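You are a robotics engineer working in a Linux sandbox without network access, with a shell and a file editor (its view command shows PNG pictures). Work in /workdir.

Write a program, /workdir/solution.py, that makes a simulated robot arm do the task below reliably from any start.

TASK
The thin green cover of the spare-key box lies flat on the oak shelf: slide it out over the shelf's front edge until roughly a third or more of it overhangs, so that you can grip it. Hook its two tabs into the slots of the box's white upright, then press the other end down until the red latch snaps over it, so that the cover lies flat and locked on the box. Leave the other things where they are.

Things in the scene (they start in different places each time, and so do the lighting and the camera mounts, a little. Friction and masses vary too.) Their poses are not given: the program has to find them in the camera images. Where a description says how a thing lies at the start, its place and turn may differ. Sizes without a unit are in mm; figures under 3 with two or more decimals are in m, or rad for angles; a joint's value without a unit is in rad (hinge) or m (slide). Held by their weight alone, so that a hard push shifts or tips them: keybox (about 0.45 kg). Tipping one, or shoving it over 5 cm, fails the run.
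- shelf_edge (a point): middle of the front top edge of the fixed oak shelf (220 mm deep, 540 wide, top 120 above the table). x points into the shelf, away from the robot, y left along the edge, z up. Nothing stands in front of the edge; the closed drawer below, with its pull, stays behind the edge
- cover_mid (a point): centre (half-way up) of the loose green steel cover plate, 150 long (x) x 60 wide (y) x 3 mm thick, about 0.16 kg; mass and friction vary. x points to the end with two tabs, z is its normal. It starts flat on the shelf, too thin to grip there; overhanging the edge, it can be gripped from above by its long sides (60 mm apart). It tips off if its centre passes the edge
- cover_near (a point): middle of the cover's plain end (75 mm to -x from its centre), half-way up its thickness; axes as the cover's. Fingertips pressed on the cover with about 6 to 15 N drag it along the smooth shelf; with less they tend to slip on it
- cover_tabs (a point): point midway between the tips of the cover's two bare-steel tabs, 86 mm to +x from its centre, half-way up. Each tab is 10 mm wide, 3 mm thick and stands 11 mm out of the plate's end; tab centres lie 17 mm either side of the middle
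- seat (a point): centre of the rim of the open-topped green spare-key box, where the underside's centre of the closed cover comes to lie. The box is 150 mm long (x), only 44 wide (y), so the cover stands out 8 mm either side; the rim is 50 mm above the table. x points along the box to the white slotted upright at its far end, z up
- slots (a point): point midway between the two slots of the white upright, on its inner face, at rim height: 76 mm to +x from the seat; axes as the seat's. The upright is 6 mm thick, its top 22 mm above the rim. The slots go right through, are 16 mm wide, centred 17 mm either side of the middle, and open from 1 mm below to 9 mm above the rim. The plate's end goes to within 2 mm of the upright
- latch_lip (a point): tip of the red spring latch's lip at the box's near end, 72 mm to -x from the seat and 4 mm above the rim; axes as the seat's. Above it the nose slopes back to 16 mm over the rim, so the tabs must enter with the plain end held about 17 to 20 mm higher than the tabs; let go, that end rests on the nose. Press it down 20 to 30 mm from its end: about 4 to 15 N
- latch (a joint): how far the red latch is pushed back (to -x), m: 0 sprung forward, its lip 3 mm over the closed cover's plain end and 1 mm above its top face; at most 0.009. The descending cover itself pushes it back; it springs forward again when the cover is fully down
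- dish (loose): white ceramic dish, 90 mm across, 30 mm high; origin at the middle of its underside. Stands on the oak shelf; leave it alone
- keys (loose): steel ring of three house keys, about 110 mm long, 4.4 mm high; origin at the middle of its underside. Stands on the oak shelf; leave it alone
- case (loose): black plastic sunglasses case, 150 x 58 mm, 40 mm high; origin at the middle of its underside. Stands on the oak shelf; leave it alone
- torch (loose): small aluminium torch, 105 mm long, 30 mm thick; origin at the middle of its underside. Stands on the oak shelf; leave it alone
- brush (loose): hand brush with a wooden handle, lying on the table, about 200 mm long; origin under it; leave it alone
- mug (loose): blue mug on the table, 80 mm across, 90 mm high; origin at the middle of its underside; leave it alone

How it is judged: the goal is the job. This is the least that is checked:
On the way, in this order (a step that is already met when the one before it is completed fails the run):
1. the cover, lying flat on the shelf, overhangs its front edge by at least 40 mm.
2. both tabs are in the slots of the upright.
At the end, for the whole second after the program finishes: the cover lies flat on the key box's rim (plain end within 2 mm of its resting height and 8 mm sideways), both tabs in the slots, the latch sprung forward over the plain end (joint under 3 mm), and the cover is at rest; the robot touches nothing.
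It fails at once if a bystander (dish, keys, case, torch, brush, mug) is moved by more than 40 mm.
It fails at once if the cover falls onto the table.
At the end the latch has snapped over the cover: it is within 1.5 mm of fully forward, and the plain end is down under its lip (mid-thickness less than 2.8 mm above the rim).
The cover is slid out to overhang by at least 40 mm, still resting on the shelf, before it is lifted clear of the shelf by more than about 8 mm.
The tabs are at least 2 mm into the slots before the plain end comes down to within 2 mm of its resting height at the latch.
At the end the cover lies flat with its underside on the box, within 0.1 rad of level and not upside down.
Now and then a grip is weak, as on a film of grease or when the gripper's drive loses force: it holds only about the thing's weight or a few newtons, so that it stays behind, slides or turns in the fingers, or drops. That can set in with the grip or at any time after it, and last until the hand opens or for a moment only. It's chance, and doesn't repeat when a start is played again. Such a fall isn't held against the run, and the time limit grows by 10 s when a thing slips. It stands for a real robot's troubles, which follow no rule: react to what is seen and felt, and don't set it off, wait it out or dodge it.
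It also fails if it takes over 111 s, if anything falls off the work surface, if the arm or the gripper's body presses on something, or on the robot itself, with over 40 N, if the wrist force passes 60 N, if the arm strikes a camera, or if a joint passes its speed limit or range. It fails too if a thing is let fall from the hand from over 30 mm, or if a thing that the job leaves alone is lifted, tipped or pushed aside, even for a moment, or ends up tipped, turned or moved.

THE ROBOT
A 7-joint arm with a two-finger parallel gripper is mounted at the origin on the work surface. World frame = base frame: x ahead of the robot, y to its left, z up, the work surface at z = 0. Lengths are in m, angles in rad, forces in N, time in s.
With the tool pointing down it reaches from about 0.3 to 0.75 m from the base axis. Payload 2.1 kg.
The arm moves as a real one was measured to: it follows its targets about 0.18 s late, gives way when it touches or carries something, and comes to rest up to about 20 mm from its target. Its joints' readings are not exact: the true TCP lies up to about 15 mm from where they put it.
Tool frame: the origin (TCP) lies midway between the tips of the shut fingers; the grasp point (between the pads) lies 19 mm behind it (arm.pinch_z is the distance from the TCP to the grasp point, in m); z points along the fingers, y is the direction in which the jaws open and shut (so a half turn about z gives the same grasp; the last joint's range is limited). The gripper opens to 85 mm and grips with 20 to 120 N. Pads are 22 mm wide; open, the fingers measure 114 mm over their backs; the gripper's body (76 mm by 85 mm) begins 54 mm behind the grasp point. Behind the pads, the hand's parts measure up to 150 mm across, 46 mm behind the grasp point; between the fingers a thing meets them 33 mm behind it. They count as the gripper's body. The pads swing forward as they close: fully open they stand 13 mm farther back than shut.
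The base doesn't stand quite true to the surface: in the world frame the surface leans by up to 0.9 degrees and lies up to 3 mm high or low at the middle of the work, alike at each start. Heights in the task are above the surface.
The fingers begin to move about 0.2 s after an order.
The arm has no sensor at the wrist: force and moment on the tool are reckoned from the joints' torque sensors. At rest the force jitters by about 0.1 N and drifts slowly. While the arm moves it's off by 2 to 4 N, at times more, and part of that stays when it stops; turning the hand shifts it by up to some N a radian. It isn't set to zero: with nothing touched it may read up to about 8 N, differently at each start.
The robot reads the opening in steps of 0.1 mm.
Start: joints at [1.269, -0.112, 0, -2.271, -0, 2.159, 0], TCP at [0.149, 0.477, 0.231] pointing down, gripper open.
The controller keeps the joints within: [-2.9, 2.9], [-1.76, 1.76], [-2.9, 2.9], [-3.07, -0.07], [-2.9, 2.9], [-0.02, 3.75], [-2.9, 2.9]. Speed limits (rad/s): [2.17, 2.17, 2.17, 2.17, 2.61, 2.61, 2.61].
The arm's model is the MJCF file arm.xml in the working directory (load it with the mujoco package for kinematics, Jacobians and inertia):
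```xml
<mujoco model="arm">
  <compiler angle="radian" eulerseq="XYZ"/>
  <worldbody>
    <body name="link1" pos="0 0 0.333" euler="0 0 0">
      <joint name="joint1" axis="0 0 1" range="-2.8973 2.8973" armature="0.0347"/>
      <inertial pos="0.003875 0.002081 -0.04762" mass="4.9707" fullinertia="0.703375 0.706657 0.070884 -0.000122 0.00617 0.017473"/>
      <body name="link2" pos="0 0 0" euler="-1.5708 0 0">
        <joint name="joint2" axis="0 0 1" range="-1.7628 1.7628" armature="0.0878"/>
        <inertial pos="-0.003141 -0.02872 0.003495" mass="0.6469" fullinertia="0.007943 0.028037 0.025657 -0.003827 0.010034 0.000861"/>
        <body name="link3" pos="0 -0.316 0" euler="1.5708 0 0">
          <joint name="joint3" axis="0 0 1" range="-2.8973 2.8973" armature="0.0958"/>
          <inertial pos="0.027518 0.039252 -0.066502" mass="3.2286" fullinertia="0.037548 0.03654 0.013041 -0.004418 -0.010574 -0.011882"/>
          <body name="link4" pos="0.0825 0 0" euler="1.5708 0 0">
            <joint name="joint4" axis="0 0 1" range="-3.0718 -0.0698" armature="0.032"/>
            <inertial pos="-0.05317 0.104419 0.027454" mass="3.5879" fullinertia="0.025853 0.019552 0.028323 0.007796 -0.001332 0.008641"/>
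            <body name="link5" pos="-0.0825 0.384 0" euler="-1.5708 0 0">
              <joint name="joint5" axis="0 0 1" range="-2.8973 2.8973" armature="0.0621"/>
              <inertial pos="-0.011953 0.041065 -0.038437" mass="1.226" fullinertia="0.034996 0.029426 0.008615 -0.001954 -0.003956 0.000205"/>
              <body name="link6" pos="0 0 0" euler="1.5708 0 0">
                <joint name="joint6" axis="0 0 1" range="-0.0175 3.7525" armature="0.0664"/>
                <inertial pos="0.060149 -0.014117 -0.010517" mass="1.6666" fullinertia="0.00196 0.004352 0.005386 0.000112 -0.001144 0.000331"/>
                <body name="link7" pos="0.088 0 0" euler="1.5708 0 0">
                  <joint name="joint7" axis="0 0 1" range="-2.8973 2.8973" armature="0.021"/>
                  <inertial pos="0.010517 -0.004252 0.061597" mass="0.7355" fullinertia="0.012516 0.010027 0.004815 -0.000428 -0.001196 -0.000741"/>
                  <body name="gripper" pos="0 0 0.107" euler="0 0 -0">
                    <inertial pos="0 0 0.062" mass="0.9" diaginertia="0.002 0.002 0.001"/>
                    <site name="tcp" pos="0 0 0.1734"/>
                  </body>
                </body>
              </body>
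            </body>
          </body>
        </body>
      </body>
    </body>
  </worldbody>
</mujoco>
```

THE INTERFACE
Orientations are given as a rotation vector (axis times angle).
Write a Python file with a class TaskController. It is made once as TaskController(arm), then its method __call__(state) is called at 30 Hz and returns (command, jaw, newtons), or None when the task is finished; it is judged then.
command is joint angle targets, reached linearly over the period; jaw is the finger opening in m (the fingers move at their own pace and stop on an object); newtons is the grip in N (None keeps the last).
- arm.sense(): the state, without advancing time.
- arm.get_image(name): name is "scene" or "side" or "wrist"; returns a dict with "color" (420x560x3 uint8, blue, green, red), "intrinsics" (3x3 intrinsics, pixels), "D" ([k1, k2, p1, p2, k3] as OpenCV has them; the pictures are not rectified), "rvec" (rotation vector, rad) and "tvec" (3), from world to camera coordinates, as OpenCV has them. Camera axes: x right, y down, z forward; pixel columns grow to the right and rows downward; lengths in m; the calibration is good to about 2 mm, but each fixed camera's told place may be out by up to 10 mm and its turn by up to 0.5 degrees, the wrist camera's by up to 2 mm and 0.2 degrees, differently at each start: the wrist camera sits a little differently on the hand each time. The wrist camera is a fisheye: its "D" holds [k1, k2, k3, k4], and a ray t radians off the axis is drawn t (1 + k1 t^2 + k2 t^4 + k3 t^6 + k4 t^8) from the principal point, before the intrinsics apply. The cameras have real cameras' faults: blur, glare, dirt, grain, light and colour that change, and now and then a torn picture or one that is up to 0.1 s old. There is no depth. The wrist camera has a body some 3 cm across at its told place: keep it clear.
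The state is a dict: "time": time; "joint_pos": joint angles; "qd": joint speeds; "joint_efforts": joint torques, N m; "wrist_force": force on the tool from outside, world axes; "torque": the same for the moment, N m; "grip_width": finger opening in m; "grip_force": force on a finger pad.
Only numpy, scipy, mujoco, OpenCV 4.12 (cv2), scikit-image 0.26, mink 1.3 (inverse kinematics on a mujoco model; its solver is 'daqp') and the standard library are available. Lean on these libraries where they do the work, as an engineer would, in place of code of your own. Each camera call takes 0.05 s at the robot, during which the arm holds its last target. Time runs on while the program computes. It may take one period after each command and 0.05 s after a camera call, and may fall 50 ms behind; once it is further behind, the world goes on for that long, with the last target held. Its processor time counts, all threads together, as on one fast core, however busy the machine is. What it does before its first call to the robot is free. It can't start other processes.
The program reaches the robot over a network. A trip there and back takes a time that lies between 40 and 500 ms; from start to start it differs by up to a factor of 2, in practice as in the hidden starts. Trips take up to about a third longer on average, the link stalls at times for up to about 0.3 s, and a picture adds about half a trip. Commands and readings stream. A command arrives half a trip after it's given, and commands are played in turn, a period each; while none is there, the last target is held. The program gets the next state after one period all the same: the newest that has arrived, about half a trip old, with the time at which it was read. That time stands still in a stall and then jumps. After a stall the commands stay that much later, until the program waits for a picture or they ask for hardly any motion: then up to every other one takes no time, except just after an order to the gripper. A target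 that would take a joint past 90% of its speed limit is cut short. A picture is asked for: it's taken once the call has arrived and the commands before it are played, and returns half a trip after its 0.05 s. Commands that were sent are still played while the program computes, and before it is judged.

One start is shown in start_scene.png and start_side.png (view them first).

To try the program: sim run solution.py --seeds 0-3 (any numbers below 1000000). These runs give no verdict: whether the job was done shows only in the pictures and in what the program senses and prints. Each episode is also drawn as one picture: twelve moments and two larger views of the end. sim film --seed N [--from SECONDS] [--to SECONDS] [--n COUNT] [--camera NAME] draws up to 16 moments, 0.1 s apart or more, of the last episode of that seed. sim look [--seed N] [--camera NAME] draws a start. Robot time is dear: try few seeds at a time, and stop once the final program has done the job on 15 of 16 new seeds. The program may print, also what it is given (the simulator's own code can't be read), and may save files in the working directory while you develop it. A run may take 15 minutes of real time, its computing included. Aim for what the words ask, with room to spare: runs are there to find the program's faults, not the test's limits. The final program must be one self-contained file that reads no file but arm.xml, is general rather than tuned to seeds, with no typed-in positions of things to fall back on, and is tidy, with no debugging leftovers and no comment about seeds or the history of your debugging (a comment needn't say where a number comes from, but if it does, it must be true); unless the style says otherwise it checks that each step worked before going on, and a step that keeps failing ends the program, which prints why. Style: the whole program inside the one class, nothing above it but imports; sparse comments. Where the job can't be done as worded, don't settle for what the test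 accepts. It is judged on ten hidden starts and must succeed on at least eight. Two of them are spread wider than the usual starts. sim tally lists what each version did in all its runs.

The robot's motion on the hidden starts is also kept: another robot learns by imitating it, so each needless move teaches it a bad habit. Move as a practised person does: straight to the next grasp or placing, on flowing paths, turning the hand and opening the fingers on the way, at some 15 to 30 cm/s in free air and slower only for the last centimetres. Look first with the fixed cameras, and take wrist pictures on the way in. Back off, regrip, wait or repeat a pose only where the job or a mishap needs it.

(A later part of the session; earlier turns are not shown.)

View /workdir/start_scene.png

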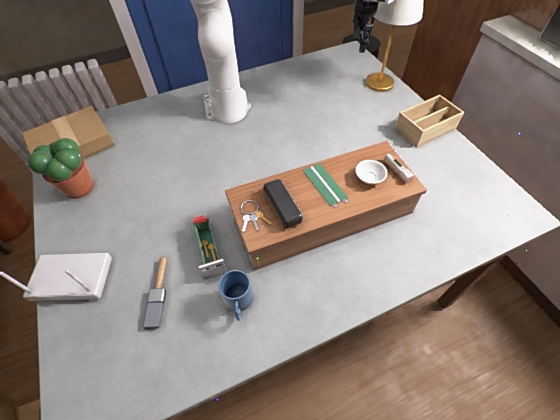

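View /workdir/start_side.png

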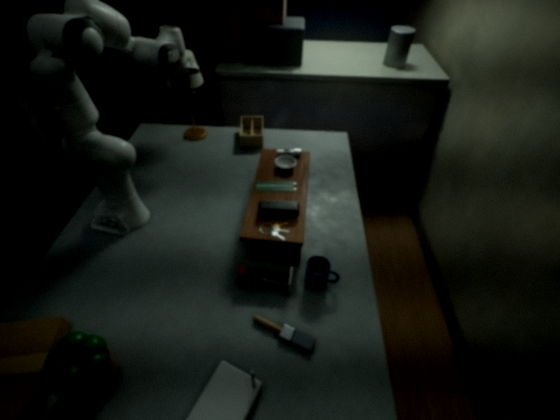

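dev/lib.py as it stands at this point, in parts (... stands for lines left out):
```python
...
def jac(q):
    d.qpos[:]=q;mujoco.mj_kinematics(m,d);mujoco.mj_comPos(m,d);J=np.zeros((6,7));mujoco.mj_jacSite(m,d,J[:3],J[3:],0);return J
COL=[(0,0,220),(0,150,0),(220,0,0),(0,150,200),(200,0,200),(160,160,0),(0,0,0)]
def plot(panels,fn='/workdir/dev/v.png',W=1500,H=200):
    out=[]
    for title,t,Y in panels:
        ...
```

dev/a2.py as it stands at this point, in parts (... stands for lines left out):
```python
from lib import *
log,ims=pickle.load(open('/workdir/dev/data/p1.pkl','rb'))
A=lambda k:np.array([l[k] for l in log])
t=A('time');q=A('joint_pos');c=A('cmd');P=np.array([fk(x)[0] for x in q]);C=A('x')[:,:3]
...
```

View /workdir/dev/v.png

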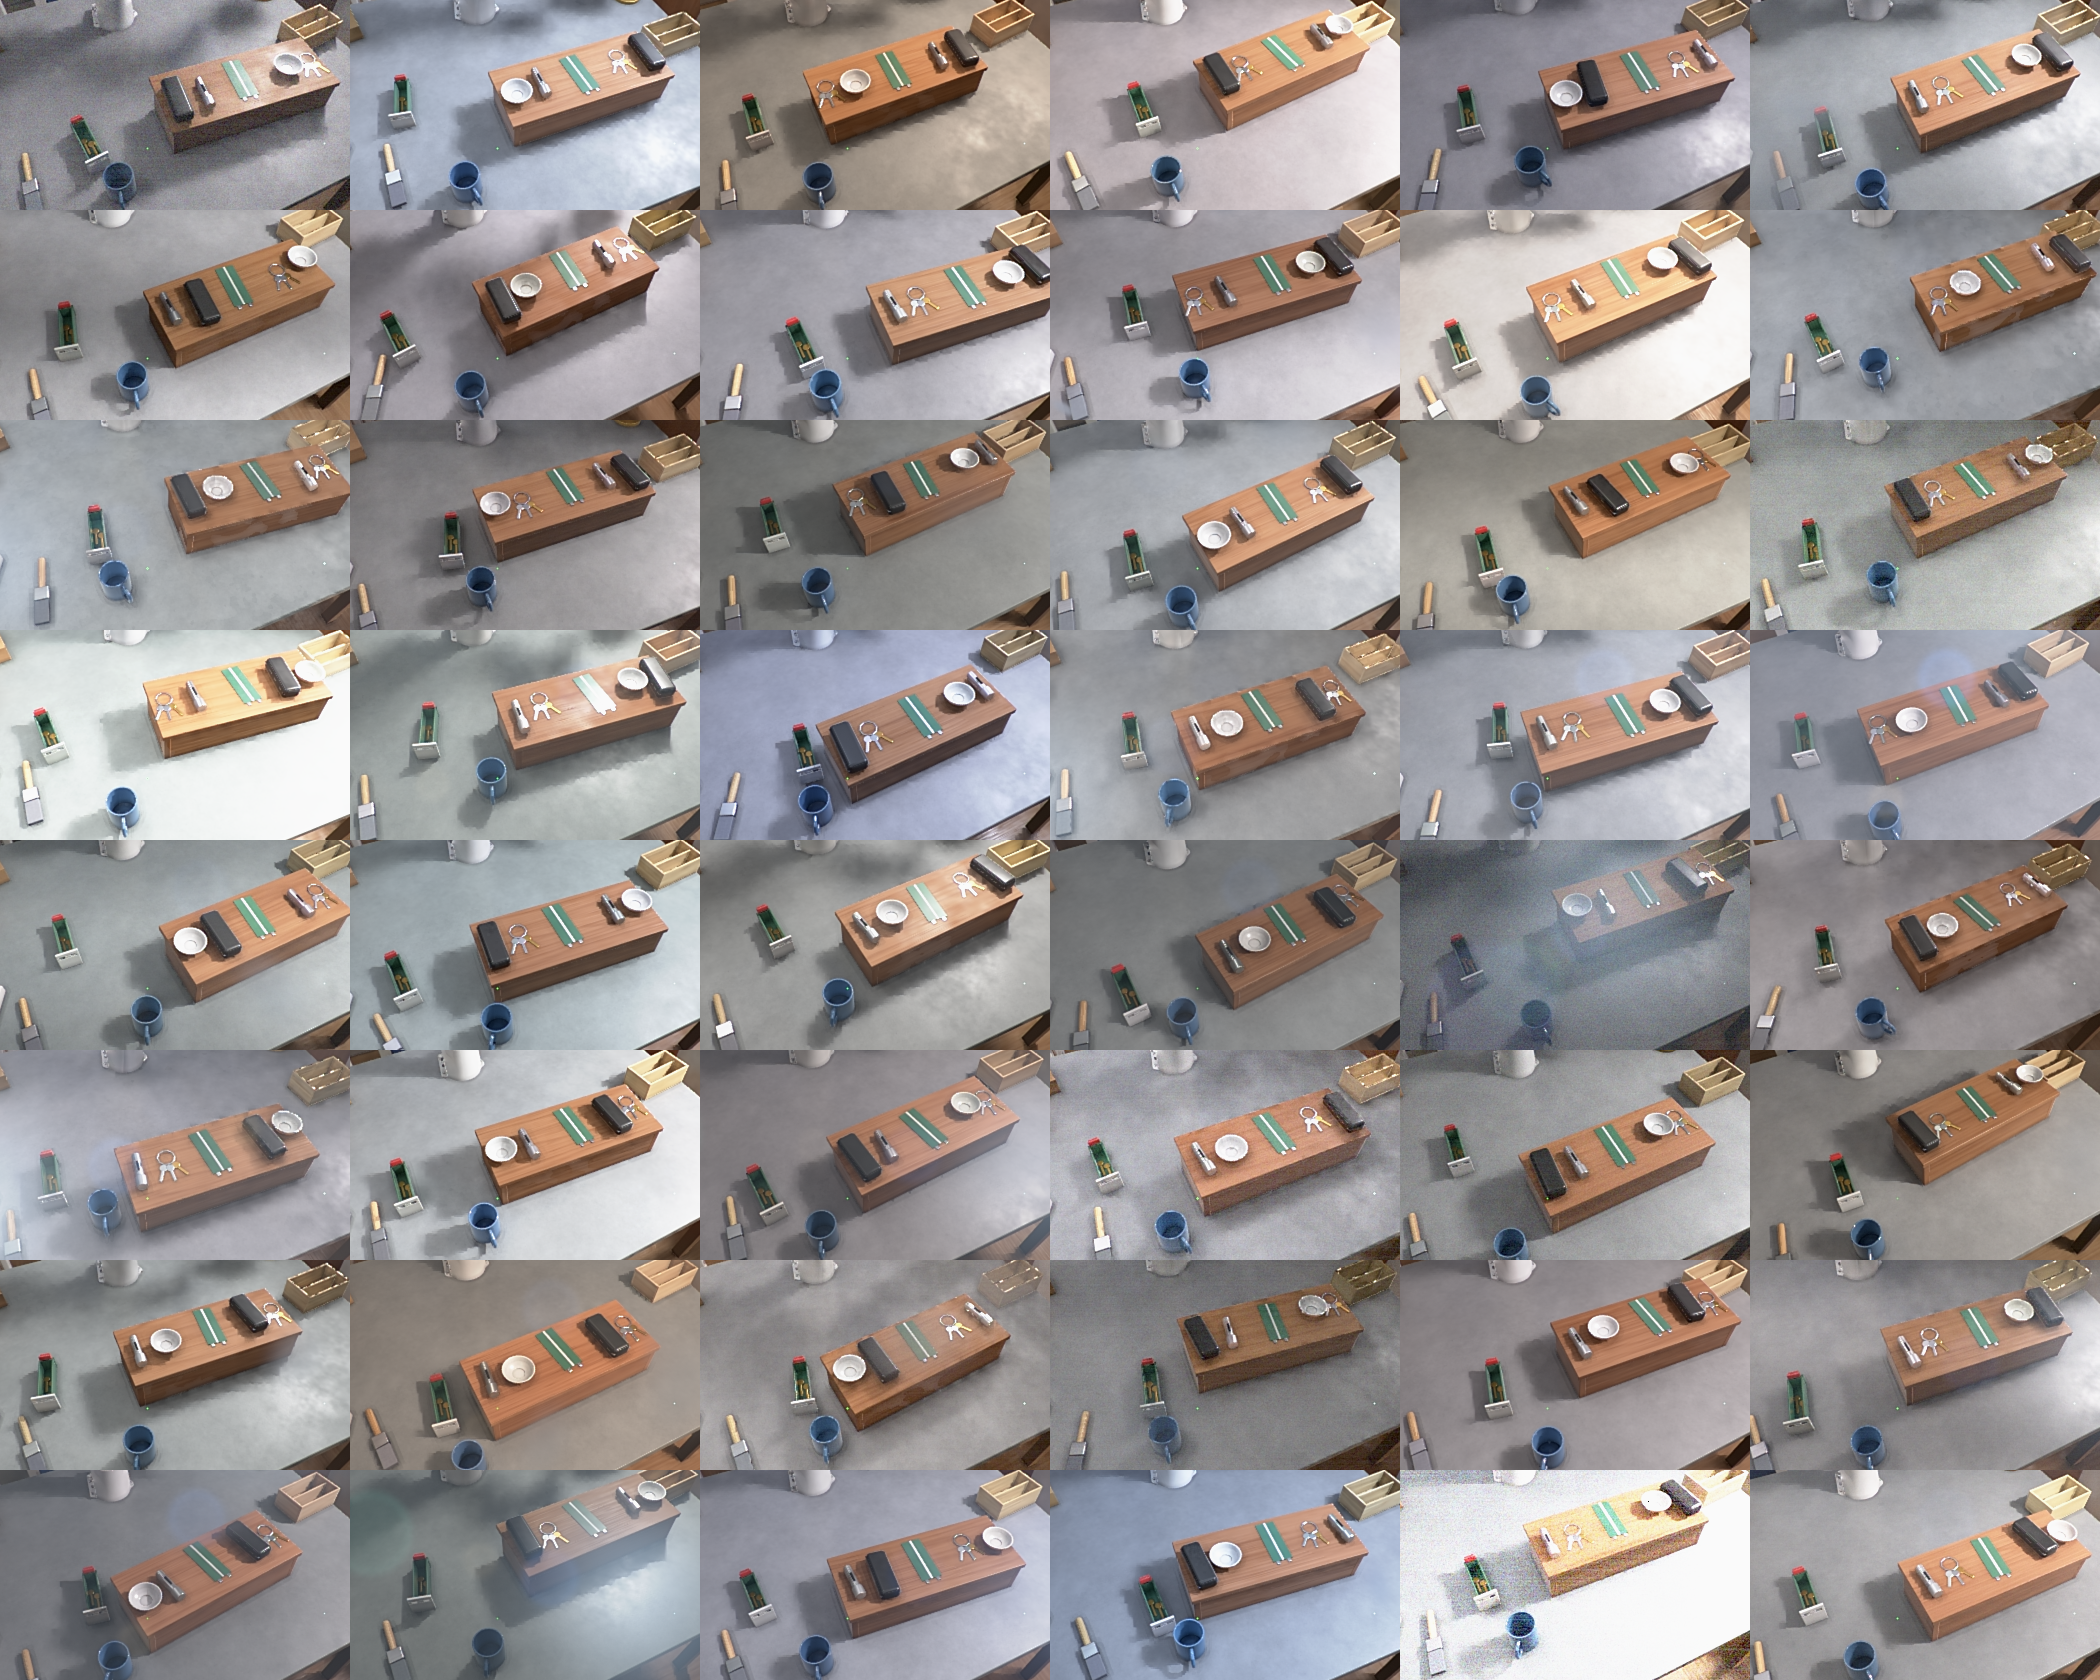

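```bash
cd /workdir; cat > solution.py <<'E'
import cv2
import mink
import mujoco
import numpy as np
from scipy.spatial.transform import Rotation


class TaskController:
    """Slides the cover off the shelf, hooks it into the key box and presses it shut.

    One Kalman filter holds the poses of the things together with the errors of the
    cameras and joint readings; pictures and touches refine it as the job goes on.
    """

    class Failed(Exception):
        pass

    class Slipped(Exception):
        pass

    DT = 1 / 30
    TRIES = 3

    # The arm's servo: joint springs plus a Cartesian spring at the flange, with dry friction.
    JOINT_STIFFNESS = np.diag([40., 30, 50, 25, 35, 25, 10])
    JOINT_DAMPING = np.diag([4., 6, 5, 5, 3, 2, 1])
    FLANGE_STIFFNESS = np.diag([400., 400, 400, 15, 15, 15])
    FLANGE_DAMPING = np.diag([37., 37, 37, 2, 2, 2])
    FRICTION = np.array([.77, 1.18, 0, 1., .6, .59, .52])
    TORQUE_BIAS = np.array([-.45, -1.55, 0, 1.35, 0, .15, .05])

    SHELF_HEIGHT = .12
    RIM_HEIGHT = .05
    HALF_LENGTH = .075
    HALF_THICKNESS = .0015
    COVER_WIDTH = .06
    COVER_WEIGHT = 1.6
    OVERHANG = .06
    HOOK_TILT = .13
    REST_TILT = .06
    DRAG_FORCE = 10.
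    PRESS_FORCE = 20.
    GRIP_FORCE = 80.
    OPEN = .08

    DOWN = np.diag([1., -1, -1, 1])
    FRAMES = ("table", "shelf", "box", "cover", "scene", "wrist")
    QUADS = np.array([[0, 1, 3, 2], [4, 6, 7, 5], [0, 4, 5, 1], [2, 3, 7, 6], [0, 2, 6, 4], [1, 5, 7, 3]])
    # From blue, green, red to subdued brightness, red - green and blue - green.
    FEATURES = np.float32([[.13, 0, .5], [.13, -1, -.5], [.13, 1, 0]])
    # Views from above for the coarse search: height, then patches (x0, x1, half width, colour), in mm.
    PATTERNS = {
        "cover": (1.5, [(-90, 90, 45, (80, 120, 170)), (-75, 75, 30, (105, 135, 80)), (-75, 75, 4, (230, 230, 230))]),
        "shelf": (0, [(-15, 12, 100, (130, 130, 130)), (0, 12, 100, (80, 120, 175))]),
        "box": (4, [(-110, 80, 40, (140, 140, 140)), (-75, 76, 24, (60, 85, 40)), (-92, -72, 17, (60, 55, 190))]),
        "latch": (8, [(-104, -72, 32, (150, 150, 150)), (-92, -72, 23, (90, 120, 80)), (-92, -72, 17, (70, 65, 210))]),
    }

    def __init__(self, arm):
        self.arm = arm
        self.model = mujoco.MjModel.from_xml_path("arm.xml")
        self.data = mujoco.MjData(self.model)
        self.ik = mink.Configuration(self.model)
        self.reach = mink.FrameTask("tcp", "site", 1., 1.)
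        self.elbow = mink.PostureTask(self.model, cost=[0, 0, .3, 0, 0, 0, 0])

        self.frames = {}
        self.error = np.zeros(6 * len(self.FRAMES) + 7)
        self.cov = np.diag(np.r_[np.zeros(6 * len(self.FRAMES)), np.full(7, .007) ** 2])
        self.place("table", "world", self.shift(.5), [0, 0, .002, .008, .008, 0])

        self.jaw = .085
        self.push = np.zeros(3)
        self.sliding = np.zeros(7)
        self.bias = self.TORQUE_BIAS.copy()
        self.holding = False
        self.delays = []
        self.state = self.planned = self.command = self.joints = None
        self.steps = self.job()

    def __call__(self, state):
        self.state = state
        try:
            return next(self.steps), self.jaw, self.GRIP_FORCE
        except StopIteration:
            return None
        except self.Failed as reason:
            print(f"Stopped: {reason}")
            return None

    # ---- the job ----

    def job(self):
        self.planned = self.command = self.joints = self.state["joint_pos"].copy()
        self.survey()
        yield from self.slide_out()
        yield from self.pick_up()
        yield from self.hook()
        yield from self.press_shut()

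    def survey(self):
        for _ in range(self.TRIES):
            picture = self.picture("scene")
            wide = [.05, .05, .0003, 0, 0, .3]
            self.place("shelf", "table", self.shift(z=self.SHELF_HEIGHT), wide)
            self.place("box", "table", self.shift(z=self.RIM_HEIGHT), wide)
            turns = np.arange(-1, 1.01, .1)
            cover, cover_score = self.search(picture, "cover", self.pose("shelf"), (.25, .55), turns, .004)
            box, box_score = self.search(picture, "box", self.pose("box"), (.25, .6), turns, .004)
            guess = cover @ self.shift(-self.HALF_LENGTH - .025)
            edge, edge_score = self.search(picture, "shelf", guess, (.04, .002), np.arange(-.5, .51, .04), .002)
            if min(cover_score, box_score, edge_score) < .4:
                continue
            table = np.linalg.inv(self.pose("table"))
            self.place("box", "table", table @ box, wide)
            self.place("shelf", "table", table @ edge, [.05, .02, .0003, 0, 0, .3])
            self.lay_cover("shelf", cover @ self.shift(z=self.HALF_THICKNESS), .02)
            self.fit(picture, ["cover", "shelf"])
            self.fit(picture, ["box"])
            return
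        raise self.Failed("the cover, the shelf's edge and the box can't all be seen")

    def slide_out(self):
        spot = self.shift(.008, z=self.HALF_THICKNESS) @ self.DOWN
        self.jaw = 0.
        above = self.raised(self.pose("cover") @ spot, .07)
        yield from self.move([self.raised(above, .03), above])
        yield from self.look_at_shelf()
        for _ in range(self.TRIES):
            if self.overhang() > self.OVERHANG - .008:
                return
            if not self.push.any():
                yield from self.touch(self.pose("cover") @ spot, self.DRAG_FORCE)
                self.note_touch(spot)
            outward = -self.pose("shelf")[:3, 0]
            goal = self.shift(*outward * (self.OVERHANG - self.overhang())) @ self.tool()
            yield from self.lean(np.r_[0, 0, -self.DRAG_FORCE] + 3 * outward, .15)
            before = self.tool()
            yield from self.move([goal], speed=.08)
            self.lay_cover("shelf", goal @ np.linalg.inv(before) @ self.pose("cover"), .01)
            yield from self.look_at_shelf()
        if self.overhang() < .048:
            raise self.Failed("the cover doesn't slide out")

    def look_at_shelf(self):
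        for _ in range(self.TRIES):
            yield from self.pause(.1)
            picture = self.picture("wrist")
            if self.find(picture, "cover", .035):
                self.fit(picture, ["cover", "shelf"])
                return
        raise self.Failed("the cover isn't on the shelf where it should be")

    def overhang(self):
        return -(self.between("shelf", "cover") @ self.shift(-self.HALF_LENGTH))[0, 3]

    def pick_up(self):
        skew = abs(self.between("shelf", "cover")[1, 0])
        along = self.overhang() - self.HALF_LENGTH - .018 - .055 * skew
        grasp = self.pose("cover") @ self.shift(along, z=-self.arm.pinch_z) @ self.DOWN
        yield from self.lean(np.zeros(3), .2)
        self.jaw = self.OPEN
        over = self.raised(grasp, .045)
        yield from self.move([self.raised(self.tool(), .03), over, over, grasp], speed=.1)
        self.jaw = 0.
        yield from self.until(lambda: self.state["grip_force"] > self.GRIP_FORCE / 2, 1.5)
        if abs(self.state["grip_width"] - self.COVER_WIDTH) > .005:
            raise self.Failed("missed")
        self.joints = self.state["joint_pos"]
        held = self.between("tool", "cover")
        self.place("cover", "tool", self.shift(held[0, 3], 0, held[2, 3]) @ self.DOWN @ self.tilt(-held[2, 0] * -1),
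                   [.003, .0003, .002, .012, .03, .003])
        self.holding = True
        self.push = np.r_[0, 0, self.COVER_WEIGHT]
        yield from self.move([self.raised(self.tool(), .07)])
        yield from self.pause(.1)
        picture = self.picture("wrist")
        self.find(picture, "cover", .01)
        self.fit(picture, ["cover"])

    def hooked(self, back=0., up=0., tilt=HOOK_TILT):
        """Tool pose that holds the cover's far end at the upright, on the rim."""
        cover = self.shift(self.HALF_LENGTH + .001 - back, z=up) @ self.tilt(tilt) @ self.shift(
            -self.HALF_LENGTH, z=self.HALF_THICKNESS)
        return self.pose("box") @ cover @ self.between("cover", "tool")

    def hook(self):
        hover = self.hooked(0, .045)
        over = self.raised(hover, self.tool()[2, 3] - hover[2, 3])
        yield from self.move([over, over, hover])
        yield from self.pause(.1)
        picture = self.picture("wrist")
        self.find(picture, "latch", .025)
        self.fit(picture, ["cover", "box"])
        self.fit(self.picture("scene"), ["cover", "box"])
        yield from self.move([self.hooked(.025, .04), self.hooked(.025, .003), self.hooked(.017, .003)], speed=.1)
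        yield from self.pause(.1)
        self.fit(self.picture("scene"), ["cover", "box"])
        yield from self.move([self.hooked(.012, .003), self.hooked(0, .002), self.hooked(0, .002), self.hooked(0, 0, self.REST_TILT)], speed=.03)
        yield from self.pause(.1)
        picture = self.picture("wrist")
        self.loosen("box", [.005, .002, 0, 0, 0, .01])
        self.find(picture, "latch", .015)
        self.fit(picture, ["cover", "box"])
        self.fit(self.picture("scene"), ["cover", "box"])

    def press_shut(self):
        self.holding = False
        self.place("cover", "box", self.between("box", "cover"), [.002, .002, .002, .005, .02, .02])
        self.jaw = .075
        yield from self.lean(np.zeros(3), .2)
        yield from self.until(lambda: self.state["grip_width"] > .066, 1.)
        spot = self.shift(.027 - self.HALF_LENGTH, z=self.HALF_THICKNESS) @ self.DOWN
        shut = self.pose("box") @ self.shift(z=self.HALF_THICKNESS) @ spot
        yield from self.move([self.raised(self.tool(), .03), self.raised(shut, .022)], speed=.1)
        self.jaw = 0.
        yield from self.pause(.6)
        yield from self.touch(shut, self.PRESS_FORCE)
        yield from self.lean(np.zeros(3), .3)
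        yield from self.move([self.raised(self.tool(), .03)], speed=.1)
        yield from self.pause(.1)
        self.place("cover", "box", self.shift(z=self.HALF_THICKNESS), [.002, .003, .0005, .003, .02, .02])
        self.fit(self.picture("wrist"), ["cover", "box"])
        self.picture("scene")
        self.picture("side")

    def touch(self, goal, force):
        """Sets the fingertips down at the goal and presses with the given force."""
        yield from self.move([self.raised(goal, .02), goal], speed=.15, creep=.012)
        free = self.state["wrist_force"][2]
        yield from self.lean(np.r_[0, 0, -force], force / 30)
        yield from self.pause(self.lag())
        felt = self.state["wrist_force"][2] - free
        self.joints = self.planned = self.state["joint_pos"].copy()
        if felt < force / 2:
            raise self.Failed("the fingertips meet no resistance")

    def note_touch(self, spot):
        def gap(error):
            return self.between("cover", "tool", error)[2:3, 3] - spot[2, 3]
        self.observe(gap, [.0005])

    # ---- motion ----

    def tool(self):
        """Where the tool is meant to be."""
        return self.kinematics(self.planned + self.error[-7:])

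    def kinematics(self, q):
        self.data.qpos[:] = q
        mujoco.mj_kinematics(self.model, self.data)
        pose = np.eye(4)
        pose[:3, :3] = self.data.site_xmat[0].reshape(3, 3)
        pose[:3, 3] = self.data.site_xpos[0]
        return pose

    def solve(self, pose):
        self.reach.set_target(mink.SE3.from_matrix(pose))
        for _ in range(3):
            self.ik.integrate_inplace(mink.solve_ik(self.ik, [self.reach, self.elbow], 1., "daqp", 1e-6), 1.)
        return self.ik.q - self.error[-7:]

    def move(self, poses, speed=.28, creep=0.):
        """Follows the Bezier curve with these control poses, slowly over the last `creep` metres."""
        start = self.tool()
        points = np.array([np.r_[pose[:3, 3], cv2.Rodrigues(pose[:3, :3] @ start[:3, :3].T)[0].ravel()]
                           for pose in [start] + poses])
        u = np.linspace(0, 1, 300)[:, None]
        curve = points[:, None]
        while len(curve) > 1:
            curve = curve[:-1] * (1 - u) + curve[1:] * u
        curve = curve[0]
        step = np.linalg.norm(np.diff(curve, axis=0) * [1, 1, 1, .15, .15, .15], axis=1) + 1e-8
        done = np.cumsum(step) - step / 2
        left = step.sum() - done
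        accel = .5
        pace = np.minimum(speed, np.sqrt(2 * accel * np.minimum(done, left)))
        if creep:
            pace = np.minimum(pace, np.sqrt(.03 ** 2 + 2 * accel * np.maximum(left - creep, 0)))
        times = np.r_[0, np.cumsum(step / pace)]
        window = np.hanning(9) / np.hanning(9).sum()
        ticks = np.arange(-6, times[-1] / self.DT + 8) * self.DT
        path = np.column_stack([np.convolve(np.interp(ticks, times, axis), window, "valid") for axis in curve.T])

        self.ik.update(self.planned + self.error[-7:])
        self.elbow.set_target(self.ik.q)
        turn = start @ self.shift(*-start[:3, :3].T @ start[:3, 3])
        plan = [self.planned]
        for k in range(1, len(path) + 1):
            while len(plan) < k + 4:
                plan.append(self.solve(self.motion(path[min(len(plan) - 1, len(path) - 1)]) @ turn))
            heading = plan[k + 3] - plan[k]
            self.sliding = np.clip(self.sliding + np.clip(heading / .001, -.5, .5), -1, 1)
            self.planned = plan[k]
            yield self.drive((plan[k + 1] - plan[k - 1]) / (2 * self.DT),
                             (plan[k + 1] - 2 * plan[k] + plan[k - 1]) / self.DT ** 2)

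    def drive(self, velocity=np.zeros(7), acceleration=np.zeros(7)):
        """The target whose spring torque keeps the arm on its plan and exerts `push` at the tool."""
        tcp = self.kinematics(self.planned)[:3, 3]
        mujoco.mj_comPos(self.model, self.data)
        flange, tip = np.zeros((6, 7)), np.zeros((3, 7))
        hand = self.model.body("gripper").id
        mujoco.mj_jacBody(self.model, self.data, flange[:3], flange[3:], hand)
        mujoco.mj_jac(self.model, self.data, tip, None, tcp, hand)
        self.data.qvel[:], self.data.qacc[:] = 0, acceleration
        moving, still = np.zeros(7), np.zeros(7)
        mujoco.mj_comVel(self.model, self.data)
        mujoco.mj_rne(self.model, self.data, 1, moving)
        mujoco.mj_rne(self.model, self.data, 0, still)
        self.stiffness = self.JOINT_STIFFNESS + flange.T @ self.FLANGE_STIFFNESS @ flange
        damping = self.JOINT_DAMPING + flange.T @ self.FLANGE_DAMPING @ flange
        torque = moving - still + damping @ velocity + self.FRICTION * self.sliding + self.bias + tip.T @ self.push
        self.command = self.planned + np.linalg.solve(self.stiffness, torque)
        return self.command

    def lean(self, force, seconds):
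        for self.push in np.linspace(self.push, force, round(seconds / self.DT) + 1)[1:]:
            yield self.drive()

    def pause(self, seconds):
        for _ in range(round(seconds / self.DT)):
            yield self.command

    def until(self, condition, seconds):
        deadline = self.state["time"] + self.lag() + seconds
        while not condition() and self.state["time"] < deadline:
            yield self.command

    def lag(self):
        """Time until a command shows in the readings, judged by how long pictures take."""
        return float(np.median(self.delays))

    # ---- poses and their estimation ----

    @staticmethod
    def motion(vector):
        pose = np.eye(4)
        pose[:3, :3] = cv2.Rodrigues(np.array(vector[3:], float))[0]
        pose[:3, 3] = vector[:3]
        return pose

    @staticmethod
    def vector(pose):
        return np.r_[pose[:3, 3], Rotation.from_matrix(pose[:3, :3]).as_rotvec()]

    def shift(self, x=0., y=0., z=0., turn=0.):
        return self.motion([x, y, z, 0, 0, turn])

    def tilt(self, angle):
        return self.motion([0, 0, 0, 0, angle, 0])

    def raised(self, pose, height):
        return self.shift(z=height) @ pose

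    def slot(self, name):
        first = 6 * self.FRAMES.index(name)
        return slice(first, first + 6)

    def place(self, name, parent, pose, spread):
        self.frames[name] = parent, pose
        slot = self.slot(name)
        self.error[slot] = self.cov[slot] = self.cov[:, slot] = 0
        self.loosen(name, spread)

    def loosen(self, name, spread):
        self.cov[self.slot(name), self.slot(name)] += np.diag(np.square(spread))

    def lay_cover(self, support, pose, spread):
        """Puts the estimate of the cover flat on the support, about at the given pose."""
        local = np.linalg.inv(self.pose(support)) @ pose
        flat = self.shift(*local[:2, 3], self.HALF_THICKNESS, np.arctan2(local[1, 0], local[0, 0]))
        self.place("cover", support, flat, [spread, spread, 0, 0, 0, 10 * spread])

    def pose(self, name, error=None):
        error = self.error if error is None else error
        if name == "world":
            return np.eye(4)
        if name == "tool":
            return self.kinematics(self.joints + error[-7:])
        parent, nominal = self.frames[name]
        return self.pose(parent, error) @ nominal @ self.motion(error[self.slot(name)])

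    def between(self, frame, name, error=None):
        return np.linalg.inv(self.pose(frame, error)) @ self.pose(name, error)

    def slopes(self, function):
        value = function(self.error)
        return np.column_stack([(function(self.error + step) - value) / 1e-5 for step in 1e-5 * np.eye(len(self.error))])

    def fuse(self, slopes, noise, information, pull):
        """Kalman update by a measurement in information form, blurred by further noise."""
        spread = slopes @ self.cov @ slopes.T + noise
        gain = self.cov @ slopes.T @ np.linalg.inv(np.eye(len(pull)) + information @ spread)
        self.error = self.error + gain @ pull
        self.cov -= gain @ information @ slopes @ self.cov
        self.cov = (self.cov + self.cov.T) / 2

    def observe(self, residual, spread):
        information = np.diag(1 / np.square(spread))
        self.fuse(self.slopes(residual), 0, information, -information @ residual(self.error))

    # ---- vision ----

    def picture(self, camera):
        asked = self.arm.sense()["time"]
        picture = dict(self.arm.get_image(camera), camera=camera)
        self.state = self.arm.sense()
        self.delays.append(self.state["time"] - asked)
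        self.joints = self.state["joint_pos"].copy()
        told = np.linalg.inv(self.motion(np.r_[np.ravel(picture["tvec"]), np.ravel(picture["rvec"])]))
        if camera == "wrist" and camera not in self.frames:
            self.place(camera, "tool", np.linalg.inv(self.kinematics(self.joints)) @ told, [.0012] * 3 + [.002] * 3)
        elif camera == "scene" and camera not in self.frames:
            self.place(camera, "world", told, [.005] * 3 + [.005] * 3)
        picture["features"] = np.float32(picture["color"]) @ self.FEATURES
        picture["lens"] = cv2.fisheye if camera == "wrist" else cv2
        picture["optics"] = np.array(picture["intrinsics"], float), np.array(picture["D"], float)
        picture["pixel"] = 1 / picture["optics"][0][0, 0]
        return picture

    @staticmethod
    def project(picture, points):
        zero = np.zeros(3)
        return picture["lens"].projectPoints(points.reshape(-1, 1, 3), zero, zero, *picture["optics"])[0].reshape(-1, 2)

    @staticmethod
    def rays(picture, pixels):
        flat = picture["lens"].undistortPoints(pixels.reshape(-1, 1, 2).astype(float), *picture["optics"]).reshape(-1, 2)
        rays = np.c_[flat, np.ones(len(flat))]
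        return np.float32(rays / np.linalg.norm(rays, axis=1, keepdims=True))

    @staticmethod
    def apply(pose, points):
        return points @ pose[:3, :3].T + pose[:3, 3]

    @staticmethod
    def block(x, y, z):
        return np.array([[a, b, c] for a in x for b in y for c in z]) / 1000

    def solids(self, name, eye):
        """A thing's parts as (drawing rank, material, corners); the lowest rank is in front."""
        block = self.block
        if name == "shelf":
            return [(4, "oak", block((0, 220), (-250, 250), (-120, 0)))]
        if name == "cover":
            return [(0, "stripe", block((-75, 75), (-4, 4), (1.5, 1.6))),
                    (.1, "plate", block((-75, 75), (-30, 30), (-1.5, 1.5))),
                    (.2, "steel", block((75, 86), (12, 22), (-1.5, 1.5))),
                    (.2, "steel", block((75, 86), (-22, -12), (-1.5, 1.5)))]
        nose = block((-79, -72), (-17.5, 17.5), (4, 16))
        nose[1::2, 0] = -.0834, -.0834, -.0794, -.0794
        shut = self.frames["cover"][0] == "box"
        parts = [(-.5 if shut else 1, "red nose", nose),
                 (1.5, "red latch", block((-91.8, -76), (-15.8, 15.8), (0, 6.8))),
                 (2, "green wall", block((-75, 76), (18.5, 22), (-50, 0))),
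                 (2, "green wall", block((-75, 76), (-22, -18.5), (-50, 0))),
                 (2, "green end", block((-75, -71.5), (-22, 22), (-50, 0))),
                 (2, "green housing", block((-91.8, -75), (-22, 22), (-50, -16))),
                 (-1 if eye[0] > .082 else 2, "white upright", block((76, 82), (-35.5, 35.5), (-50, 22))),
                 (3, "green floor", block((-75, 76), (-21, 21), (-50, -46)))]
        return [(rank + np.linalg.norm((np.clip(eye, corners.min(0), corners.max(0)) - eye)[:2]) / 10, material, corners)
                for rank, material, corners in parts]

    def coverage(self, corners, rays, blur):
        """Share of each ray that each visible face takes, with soft edges. Solids go front to back."""
        quads = corners[:, self.QUADS]
        planes = np.cross(np.roll(quads, -1, 2), quads)
        planes /= np.linalg.norm(planes, axis=3, keepdims=True)
        front = np.einsum("sfi,sfi->sf", planes[:, :, 0], quads[:, :, 2]) > 0
        sides = np.tanh(np.float32(planes[front].reshape(-1, 3) / blur) @ rays.T).reshape(-1, 4, len(rays))
        shares = np.maximum(sides[:, 0] + sides[:, 2], 0) * np.maximum(sides[:, 1] + sides[:, 3], 0) / 4
        free = np.ones(len(rays), np.float32)
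        for faces in np.split(shares, np.cumsum(front.sum(1))[:-1]):
            faces *= free
            free = np.maximum(free - faces.sum(0), 0)
        return shares, free, np.argwhere(front)

    def unhidden(self, picture, rays):
        """Which rays pass the hand."""
        half = 500 * self.state["grip_width"]
        parts = [self.block((-40, 40), (-45, 45), (-175, -72))]
        for side in (1, -1):
            for x, y, z in ((13, (half - 1.5, half + 17), (-60, 1 - 13 * (half / 42.5) ** 2.7)),
                            (21, (min(half - 2, 12), 76), (-110, -44 - half / 5))):
                parts.append(self.block((-x, x), sorted(side * np.array(y)), z))
        corners = self.apply(self.between(picture["camera"], "tool"), np.array(parts))
        return self.coverage(corners, rays, 2 * picture["pixel"])[1] > .9

    def top_view(self, picture, plane, half_size, cell):
        """The picture's features laid on a plane, rows along its x, and which cells are in sight."""
        rows, columns = (2 * round(size / cell) + 1 for size in half_size)
        coarse = np.mgrid[-1:1:41j, -1:1:41j].reshape(2, -1).T * [rows - 1, columns - 1] * cell / 2
        points = self.apply(np.linalg.inv(self.pose(picture["camera"])) @ plane, np.c_[coarse, np.zeros(len(coarse))])
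        seen = self.unhidden(picture, np.float32(points / np.linalg.norm(points, axis=1, keepdims=True)))
        table = np.float32(np.c_[self.project(picture, points), seen]).reshape(41, 41, 3)
        row, column = np.float32(np.mgrid[0:40:rows * 1j, 0:40:columns * 1j])
        table = cv2.remap(table, column, row, cv2.INTER_LINEAR)
        view = cv2.remap(cv2.GaussianBlur(picture["features"], (0, 0), .7), table[..., 0], table[..., 1],
                         cv2.INTER_LINEAR, borderMode=cv2.BORDER_REPLICATE)
        return view, table[..., 2] > .9

    def search(self, picture, pattern, near, reach, turns, cell):
        """Best match of a pattern within reach (x, y) of a pose, and its correlation."""
        height, patches = self.PATTERNS[pattern]
        x0, x1, half = (round(value / 1000 / cell) for value in patches[0][:3])
        x, y = np.mgrid[x0:x1 + 1, -half:half + 1] * cell * 1000
        template = np.zeros(x.shape + (3,), np.float32)
        for left, right, width, colour in patches:
            inside = np.minimum(np.minimum(x - left, right - x), width - abs(y)) / (1000 * cell)
            share = np.float32(np.clip(inside + .5, 0, 1)[..., None]) if template.any() else 1
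            template += share * (np.float32(colour) @ self.FEATURES - template)
        margin = np.hypot(max(-x0, x1), half) * cell
        size = np.add(reach, margin)
        view, seen = self.top_view(picture, near @ self.shift(z=height / 1000), size, cell)
        if not seen.any():
            return near, 0.
        weight = np.float32(seen)[..., None]
        view[~seen] = (cv2.GaussianBlur(view * weight, (0, 0), 8) / (cv2.GaussianBlur(weight, (0, 0), 8)[..., None] + 1e-6))[~seen]
        side = round(np.hypot(*size) / cell) if np.ptp(turns) else round(max(size) / cell)
        offsets = np.mgrid[-side - x0:side - x1 + 1, half - side:side - half + 1].transpose(1, 2, 0) * cell
        best = near, 0.
        for turn in turns:
            spin = self.shift(turn=turn)[:2, :2]
            origin = (np.array(view.shape[:2]) - 1) / 2 - spin @ [side, side]
            turned = cv2.warpAffine(view, np.c_[spin[::-1, ::-1], origin[::-1]], (2 * side + 1,) * 2,
                                    flags=cv2.INTER_LINEAR | cv2.WARP_INVERSE_MAP, borderMode=cv2.BORDER_REPLICATE)
            places = offsets @ spin.T
            scores = cv2.matchTemplate(turned, template, cv2.TM_CCOEFF_NORMED) * (abs(places) <= reach).all(2)
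            top = np.unravel_index(scores.argmax(), scores.shape)
            if scores[top] > best[1]:
                best = near @ self.shift(*places[top], turn=turn), float(scores[top])
        return best

    def find(self, picture, pattern, reach):
        """Coarse search around where a thing is expected; draws the estimate to the match."""
        name = "cover" if pattern == "cover" else "box"
        turns = np.arange(-.2, .21, .05) if self.frames[name][0] == "shelf" else [0.]
        match, score = self.search(picture, pattern, self.pose(name), (reach, reach), turns, .001 if reach < .03 else .002)
        if score < .4:
            return False
        centre = self.shift(np.mean(self.PATTERNS[pattern][1][-1][:2]) / 1000)
        seen = np.linalg.inv(match @ centre) @ self.pose(picture["camera"])
        self.observe(lambda error: self.vector(seen @ self.between(picture["camera"], name, error) @ centre),
                     [.002, .002, .02, 1, 1, .05])
        return True

    def fit(self, picture, names):
        """Refines the estimate by drawing the things and matching the drawing to the picture.

        The faces' colours are solved for along with the poses, so the lighting doesn't matter.
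        """
        camera, pixel = picture["camera"], picture["pixel"]
        start = [self.between(camera, name) for name in names]
        inverse = [np.linalg.inv(pose) for pose in start]
        slopes = self.slopes(lambda error: np.concatenate(
            [self.vector(back @ self.between(camera, name, error)) for back, name in zip(inverse, names)]))
        size = 6 * len(names)
        noise = np.zeros((size, size))
        for k, back in enumerate(inverse):
            sight = back[:3, 3]
            noise[6 * k:6 * k + 3, 6 * k:6 * k + 3] = np.outer(sight, sight) * .01 ** 2 + np.eye(3) * (sight @ sight) * (.15 * pixel) ** 2
            noise[6 * k + 3:6 * k + 6, 6 * k + 3:6 * k + 6] = np.diag([.02, .01, .003]) ** 2
        spread = slopes @ self.cov @ slopes.T + noise

        parts = sorted(((rank, material, corners, k) for k, name in enumerate(names)
                        for rank, material, corners in self.solids(name, inverse[k][:3, 3])), key=lambda part: part[0])

        def draw(change, rays, blur):
            poses = [pose @ self.motion(change[6 * k:6 * k + 6]) for k, pose in enumerate(start)]
            return self.coverage(np.array([self.apply(poses[k], corners) for _, _, corners, k in parts]), rays, blur)

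        extent = np.vstack([self.apply(start[k], self.block((-5, 5), (-70, 70), (0,)) if material == "oak" else corners)
                            for _, material, corners, k in parts])
        outline = self.project(picture, extent)
        low, high = np.clip([outline.min(0) - 12, outline.max(0) + 12], 0, picture["color"].shape[1::-1]).astype(int)
        change = np.zeros(size)
        scale = 2 if camera == "wrist" else 1
        for smooth, stride, rounds, by_face in ((1.5 * scale, scale + 1, 4, False), (.6 * scale, scale, 5, True)):
            pixels = np.mgrid[low[0]:high[0]:stride, low[1]:high[1]:stride].reshape(2, -1).T
            rays = self.rays(picture, pixels)
            blur = 1.2 * np.hypot(smooth, .55 * scale) * pixel
            shares, free, _ = draw(change, rays, 1.5 * blur)
            keep = (np.maximum(shares.max(0), free) < .98) & self.unhidden(picture, rays)
            if keep.sum() < 50:
                return False
            pixels, rays = pixels[keep], rays[keep]
            seen = cv2.GaussianBlur(picture["features"], (0, 0), smooth)[pixels[:, 1], pixels[:, 0]]
            across, along = np.float32((pixels - pixels.mean(0)) / pixels.std(0)).T
            weight = np.ones(len(rays), np.float32)
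            for _ in range(rounds):
                shares, free, faces = draw(change, rays, blur)
                labels = [f"{parts[s][1]} {f}" if by_face else parts[s][1].split()[0] for s, f in faces]
                paints = np.float32(np.array(labels) == np.unique(labels)[:, None])

                def layers(shares, free):
                    flat = np.vstack([paints @ shares, free])
                    return np.vstack([flat, .3 * flat * along, .3 * free * across])

                basis = layers(shares, free)
                for _ in range(2):
                    solver = np.linalg.solve(np.float64((basis * weight) @ basis.T) + .01 * np.eye(len(basis)), basis * weight)
                    colours = np.float32(solver @ seen)
                    miss = seen - basis.T @ colours
                    square = np.square(miss).sum(1)
                    variance = np.median(square) + 2
                    weight = 1 / (1 + square / (4 * variance))
                drawn = basis.T @ colours
                steps = np.tile([5e-5] * 3 + [5e-4] * 3, len(names))
                trials = [draw(change + step, rays, blur) for step in np.diag(steps)]
                effect = np.array([(layers(*trial[:2]).T @ colours - drawn) / step if np.array_equal(trial[2], faces)
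                                   else 0 * drawn for trial, step in zip(trials, steps)])
                effect = (effect - basis.T @ (solver @ effect)).reshape(size, -1)
                # Neighbouring pixels share their errors, so they count for less than they number.
                trusted = effect * np.repeat(weight, 3) / (30 * variance)
                information = trusted @ effect.T
                pull = information @ change + trusted @ miss.ravel()
                change = spread @ np.linalg.solve(np.eye(size) + information @ spread, pull)
        self.fuse(slopes, noise, information, pull)
        return True
E
cat > dev/off.py <<'E'
import sys,os,time;sys.path.insert(0,'/workdir');os.chdir('/workdir')
from lib import *
from solution import TaskController as TC
class Fake:
    pinch_z=.0187
    def sense(s):return s.im['st']
    def get_image(s,n):return s.im
def overlay(c,pic,names,s=3,size=(130,150)):
    img=cv2.resize(pic['color'],None,fx=s,fy=s,interpolation=cv2.INTER_CUBIC);cam=pic['camera']
    if cam=='scene':s=6;size=(65,75);img=cv2.resize(pic['color'],None,fx=s,fy=s,interpolation=cv2.INTER_CUBIC)
    for n in names:
        M=c.between(cam,n)
        for _,mat,v in c.solids(n,np.linalg.inv(M)[:3,3]):
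            if mat in('green floor','green end'):continue
            for f in c.apply(M,v)[c.QUADS[5:] if mat!='white upright' else c.QUADS[[1,5]]]:
                P=np.vstack([np.linspace(f[i],f[(i+1)%4],20) for i in range(4)])
                cv2.polylines(img,[((c.project(pic,P)+.5)*s*16-8).astype(np.int32)],True,(255,0,0) if n!='cover' else (255,0,255),1,cv2.LINE_AA,4)
    M=c.between(cam,names[0]);ctr=c.project(pic,c.apply(M,np.array([[-.05 if cam=='wrist' else 0,0,0]])))[0]
    return cv2.getRectSubPix(img,(size[0]*s,size[1]*s),tuple(map(float,ctr*s)))
def sheet(L,n=4,fn='/workdir/dev/v.png'):
    L=list(L)
    while len(L)%n:L.append(L[0]*0)
    cv2.imwrite(fn,np.vstack([np.hstack(L[i:i+n]) for i in range(0,len(L),n)]))
E
cat > dev/t1.py <<'E'
from off import *
log,ims=pickle.load(open('/workdir/dev/data/p1.pkl','rb'))
a=Fake();c=TC(a);a.im=ims[0];t=time.time();c.survey();print('survey',time.time()-t)
def rep(n):print(n,c.vector(c.pose(n)),'oh %.1f'%(c.overhang()*1e3),'dq',c.error[-7:])
p=c.picture('scene');L=[overlay(c,p,['cover','shelf']),overlay(c,p,['box'])];rep('cover');rep('box')
w=[i for i in ims if i['name']=='wrist']
for i,im in enumerate(w):
    a.im=im;p=c.picture('wrist');t=time.time()
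    if i==2: print('gap',c.between('cover','tool')[:3,3]);c.note_touch(c.shift(z=.0025))
    if i==3: c.lay_cover('shelf',c.shift(-.043,.013)@c.pose('cover'),.01)
    if i<5: ok=c.find(p,'cover',.035);t1=time.time();N=['cover','shelf']
    else: ok=c.find(p,'latch',.025);t1=time.time();N=['box']
    b=c.between('wrist',N[0]);c.fit(p,N);print(i,ok,'%.2f %.2f'%(t1-t,time.time()-t1),c.vector(np.linalg.inv(b)@c.between('wrist',N[0]))*1e3);rep(N[0])
    U=np.mgrid[0:420,0:560][::-1].reshape(2,-1).T;mk=~c.unhidden(p,c.rays(p,U)).reshape(420,560);p['color']=p['color'].copy();p['color'][mk,2]//=2
    L.append(overlay(c,p,N))
sheet(L)
E
cd dev; OMP_NUM_THREADS=1 python t1.py
```

View /workdir/dev/v.png

```text
survey 1.068695068359375
cover [ 0.5672  0.1214  0.1215 -0.0013  0.0047 -0.2473] oh -22.8 dq [0. 0. 0. 0. 0. 0. 0.]
box [ 0.493  -0.3308  0.0507 -0.0007  0.0048  0.0185] oh -22.8 dq [0. 0. 0. 0. 0. 0. 0.]
0 True 0.05 0.05 [ 5.5076 -3.8164  1.8728 -2.0437 -5.3983 11.9037]
cover [ 0.574   0.1127  0.1218 -0.0019  0.0032 -0.2408] oh -21.6 dq [-0.0013  0.0016 -0.0014 -0.003   0.0052 -0.002   0.0052]
1 True 0.05 0.05 [ 3.6045 -0.0005  1.675  -1.2886 -1.1674 -3.837 ]
cover [ 0.5812  0.1121  0.1221 -0.0031 -0.007  -0.2425] oh -23.1 dq [-0.003   0.0079 -0.0026 -0.0015  0.0064  0.0119  0.0048]
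gap [-0.0245  0.0055  0.0024]
2 False 0.05 0.06 [ 0.908   0.3704 -0.1158 -4.8238  1.8231 -1.073 ]
cover [ 0.5835  0.113   0.1221 -0.0049 -0.0085 -0.2444] oh -23.6 dq [-0.0036  0.0091 -0.0015 -0.0005  0.0077  0.0165  0.005 ]
3 False 0.04 0.06 [  3.5732  -0.2323  -0.1035  -0.7819  -6.4682 -55.0792]
cover [ 0.5434  0.1249  0.1212 -0.0066 -0.0128 -0.3   ] oh 16.0 dq [-0.0038  0.0097 -0.0013 -0.0006  0.0084  0.0151  0.0051]
4 False 0.04 0.04 [-0.1168 -0.0282 -0.0152  0.1092  0.0729 -0.4057]
cover [ 0.5434  0.1249  0.1212 -0.0064 -0.0128 -0.3004] oh 16.2 dq [-0.0038  0.0097 -0.0013 -0.0005  0.0083  0.0152  0.0051]
5 True 0.02 0.03 [-0.2937 -2.1907  2.3423 -5.8024  0.6657 -1.6681]
box [ 0.507  -0.3394  0.0526 -0.0125 -0.0056  0.0227] oh 16.1 dq [-0.0021  0.0091 -0.0008 -0.0082  0.0102  0.0139  0.0046]
6 True 0.02 0.03 [-1.1008  1.4206  1.1403 -3.5775  1.5194  4.0471]
box [ 0.5066 -0.3358  0.0546 -0.0163 -0.0044  0.0226] oh 16.0 dq [ 0.0002  0.0094  0.0008 -0.0069  0.0134  0.0124  0.0091]
7 True 0.02 0.04 [-0.3926  0.7525  0.2651 -0.572  -1.0262  7.5109]
box [ 0.5056 -0.3352  0.055  -0.017  -0.0046  0.0298] oh 16.0 dq [ 0.0002  0.0086  0.0004 -0.0077  0.0134  0.0118  0.0091]
8 True 0.02 0.04 [-0.1567 -0.0461  0.0841 -1.1552 -0.9693 -1.4165]
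box [ 0.5054 -0.335   0.055  -0.0173 -0.0051  0.029 ] oh 15.9 dq [-0.0002  0.0088  0.001  -0.0076  0.0133  0.0112  0.0086]
9 True 0.02 0.03 [-0.1442  0.2382  0.1847 -1.0667  0.938   0.3363]
box [ 0.5056 -0.3342  0.0553 -0.0178 -0.0044  0.0281] oh 15.8 dq [ 0.0002  0.0091  0.0016 -0.0069  0.0143  0.0104  0.0099]
```

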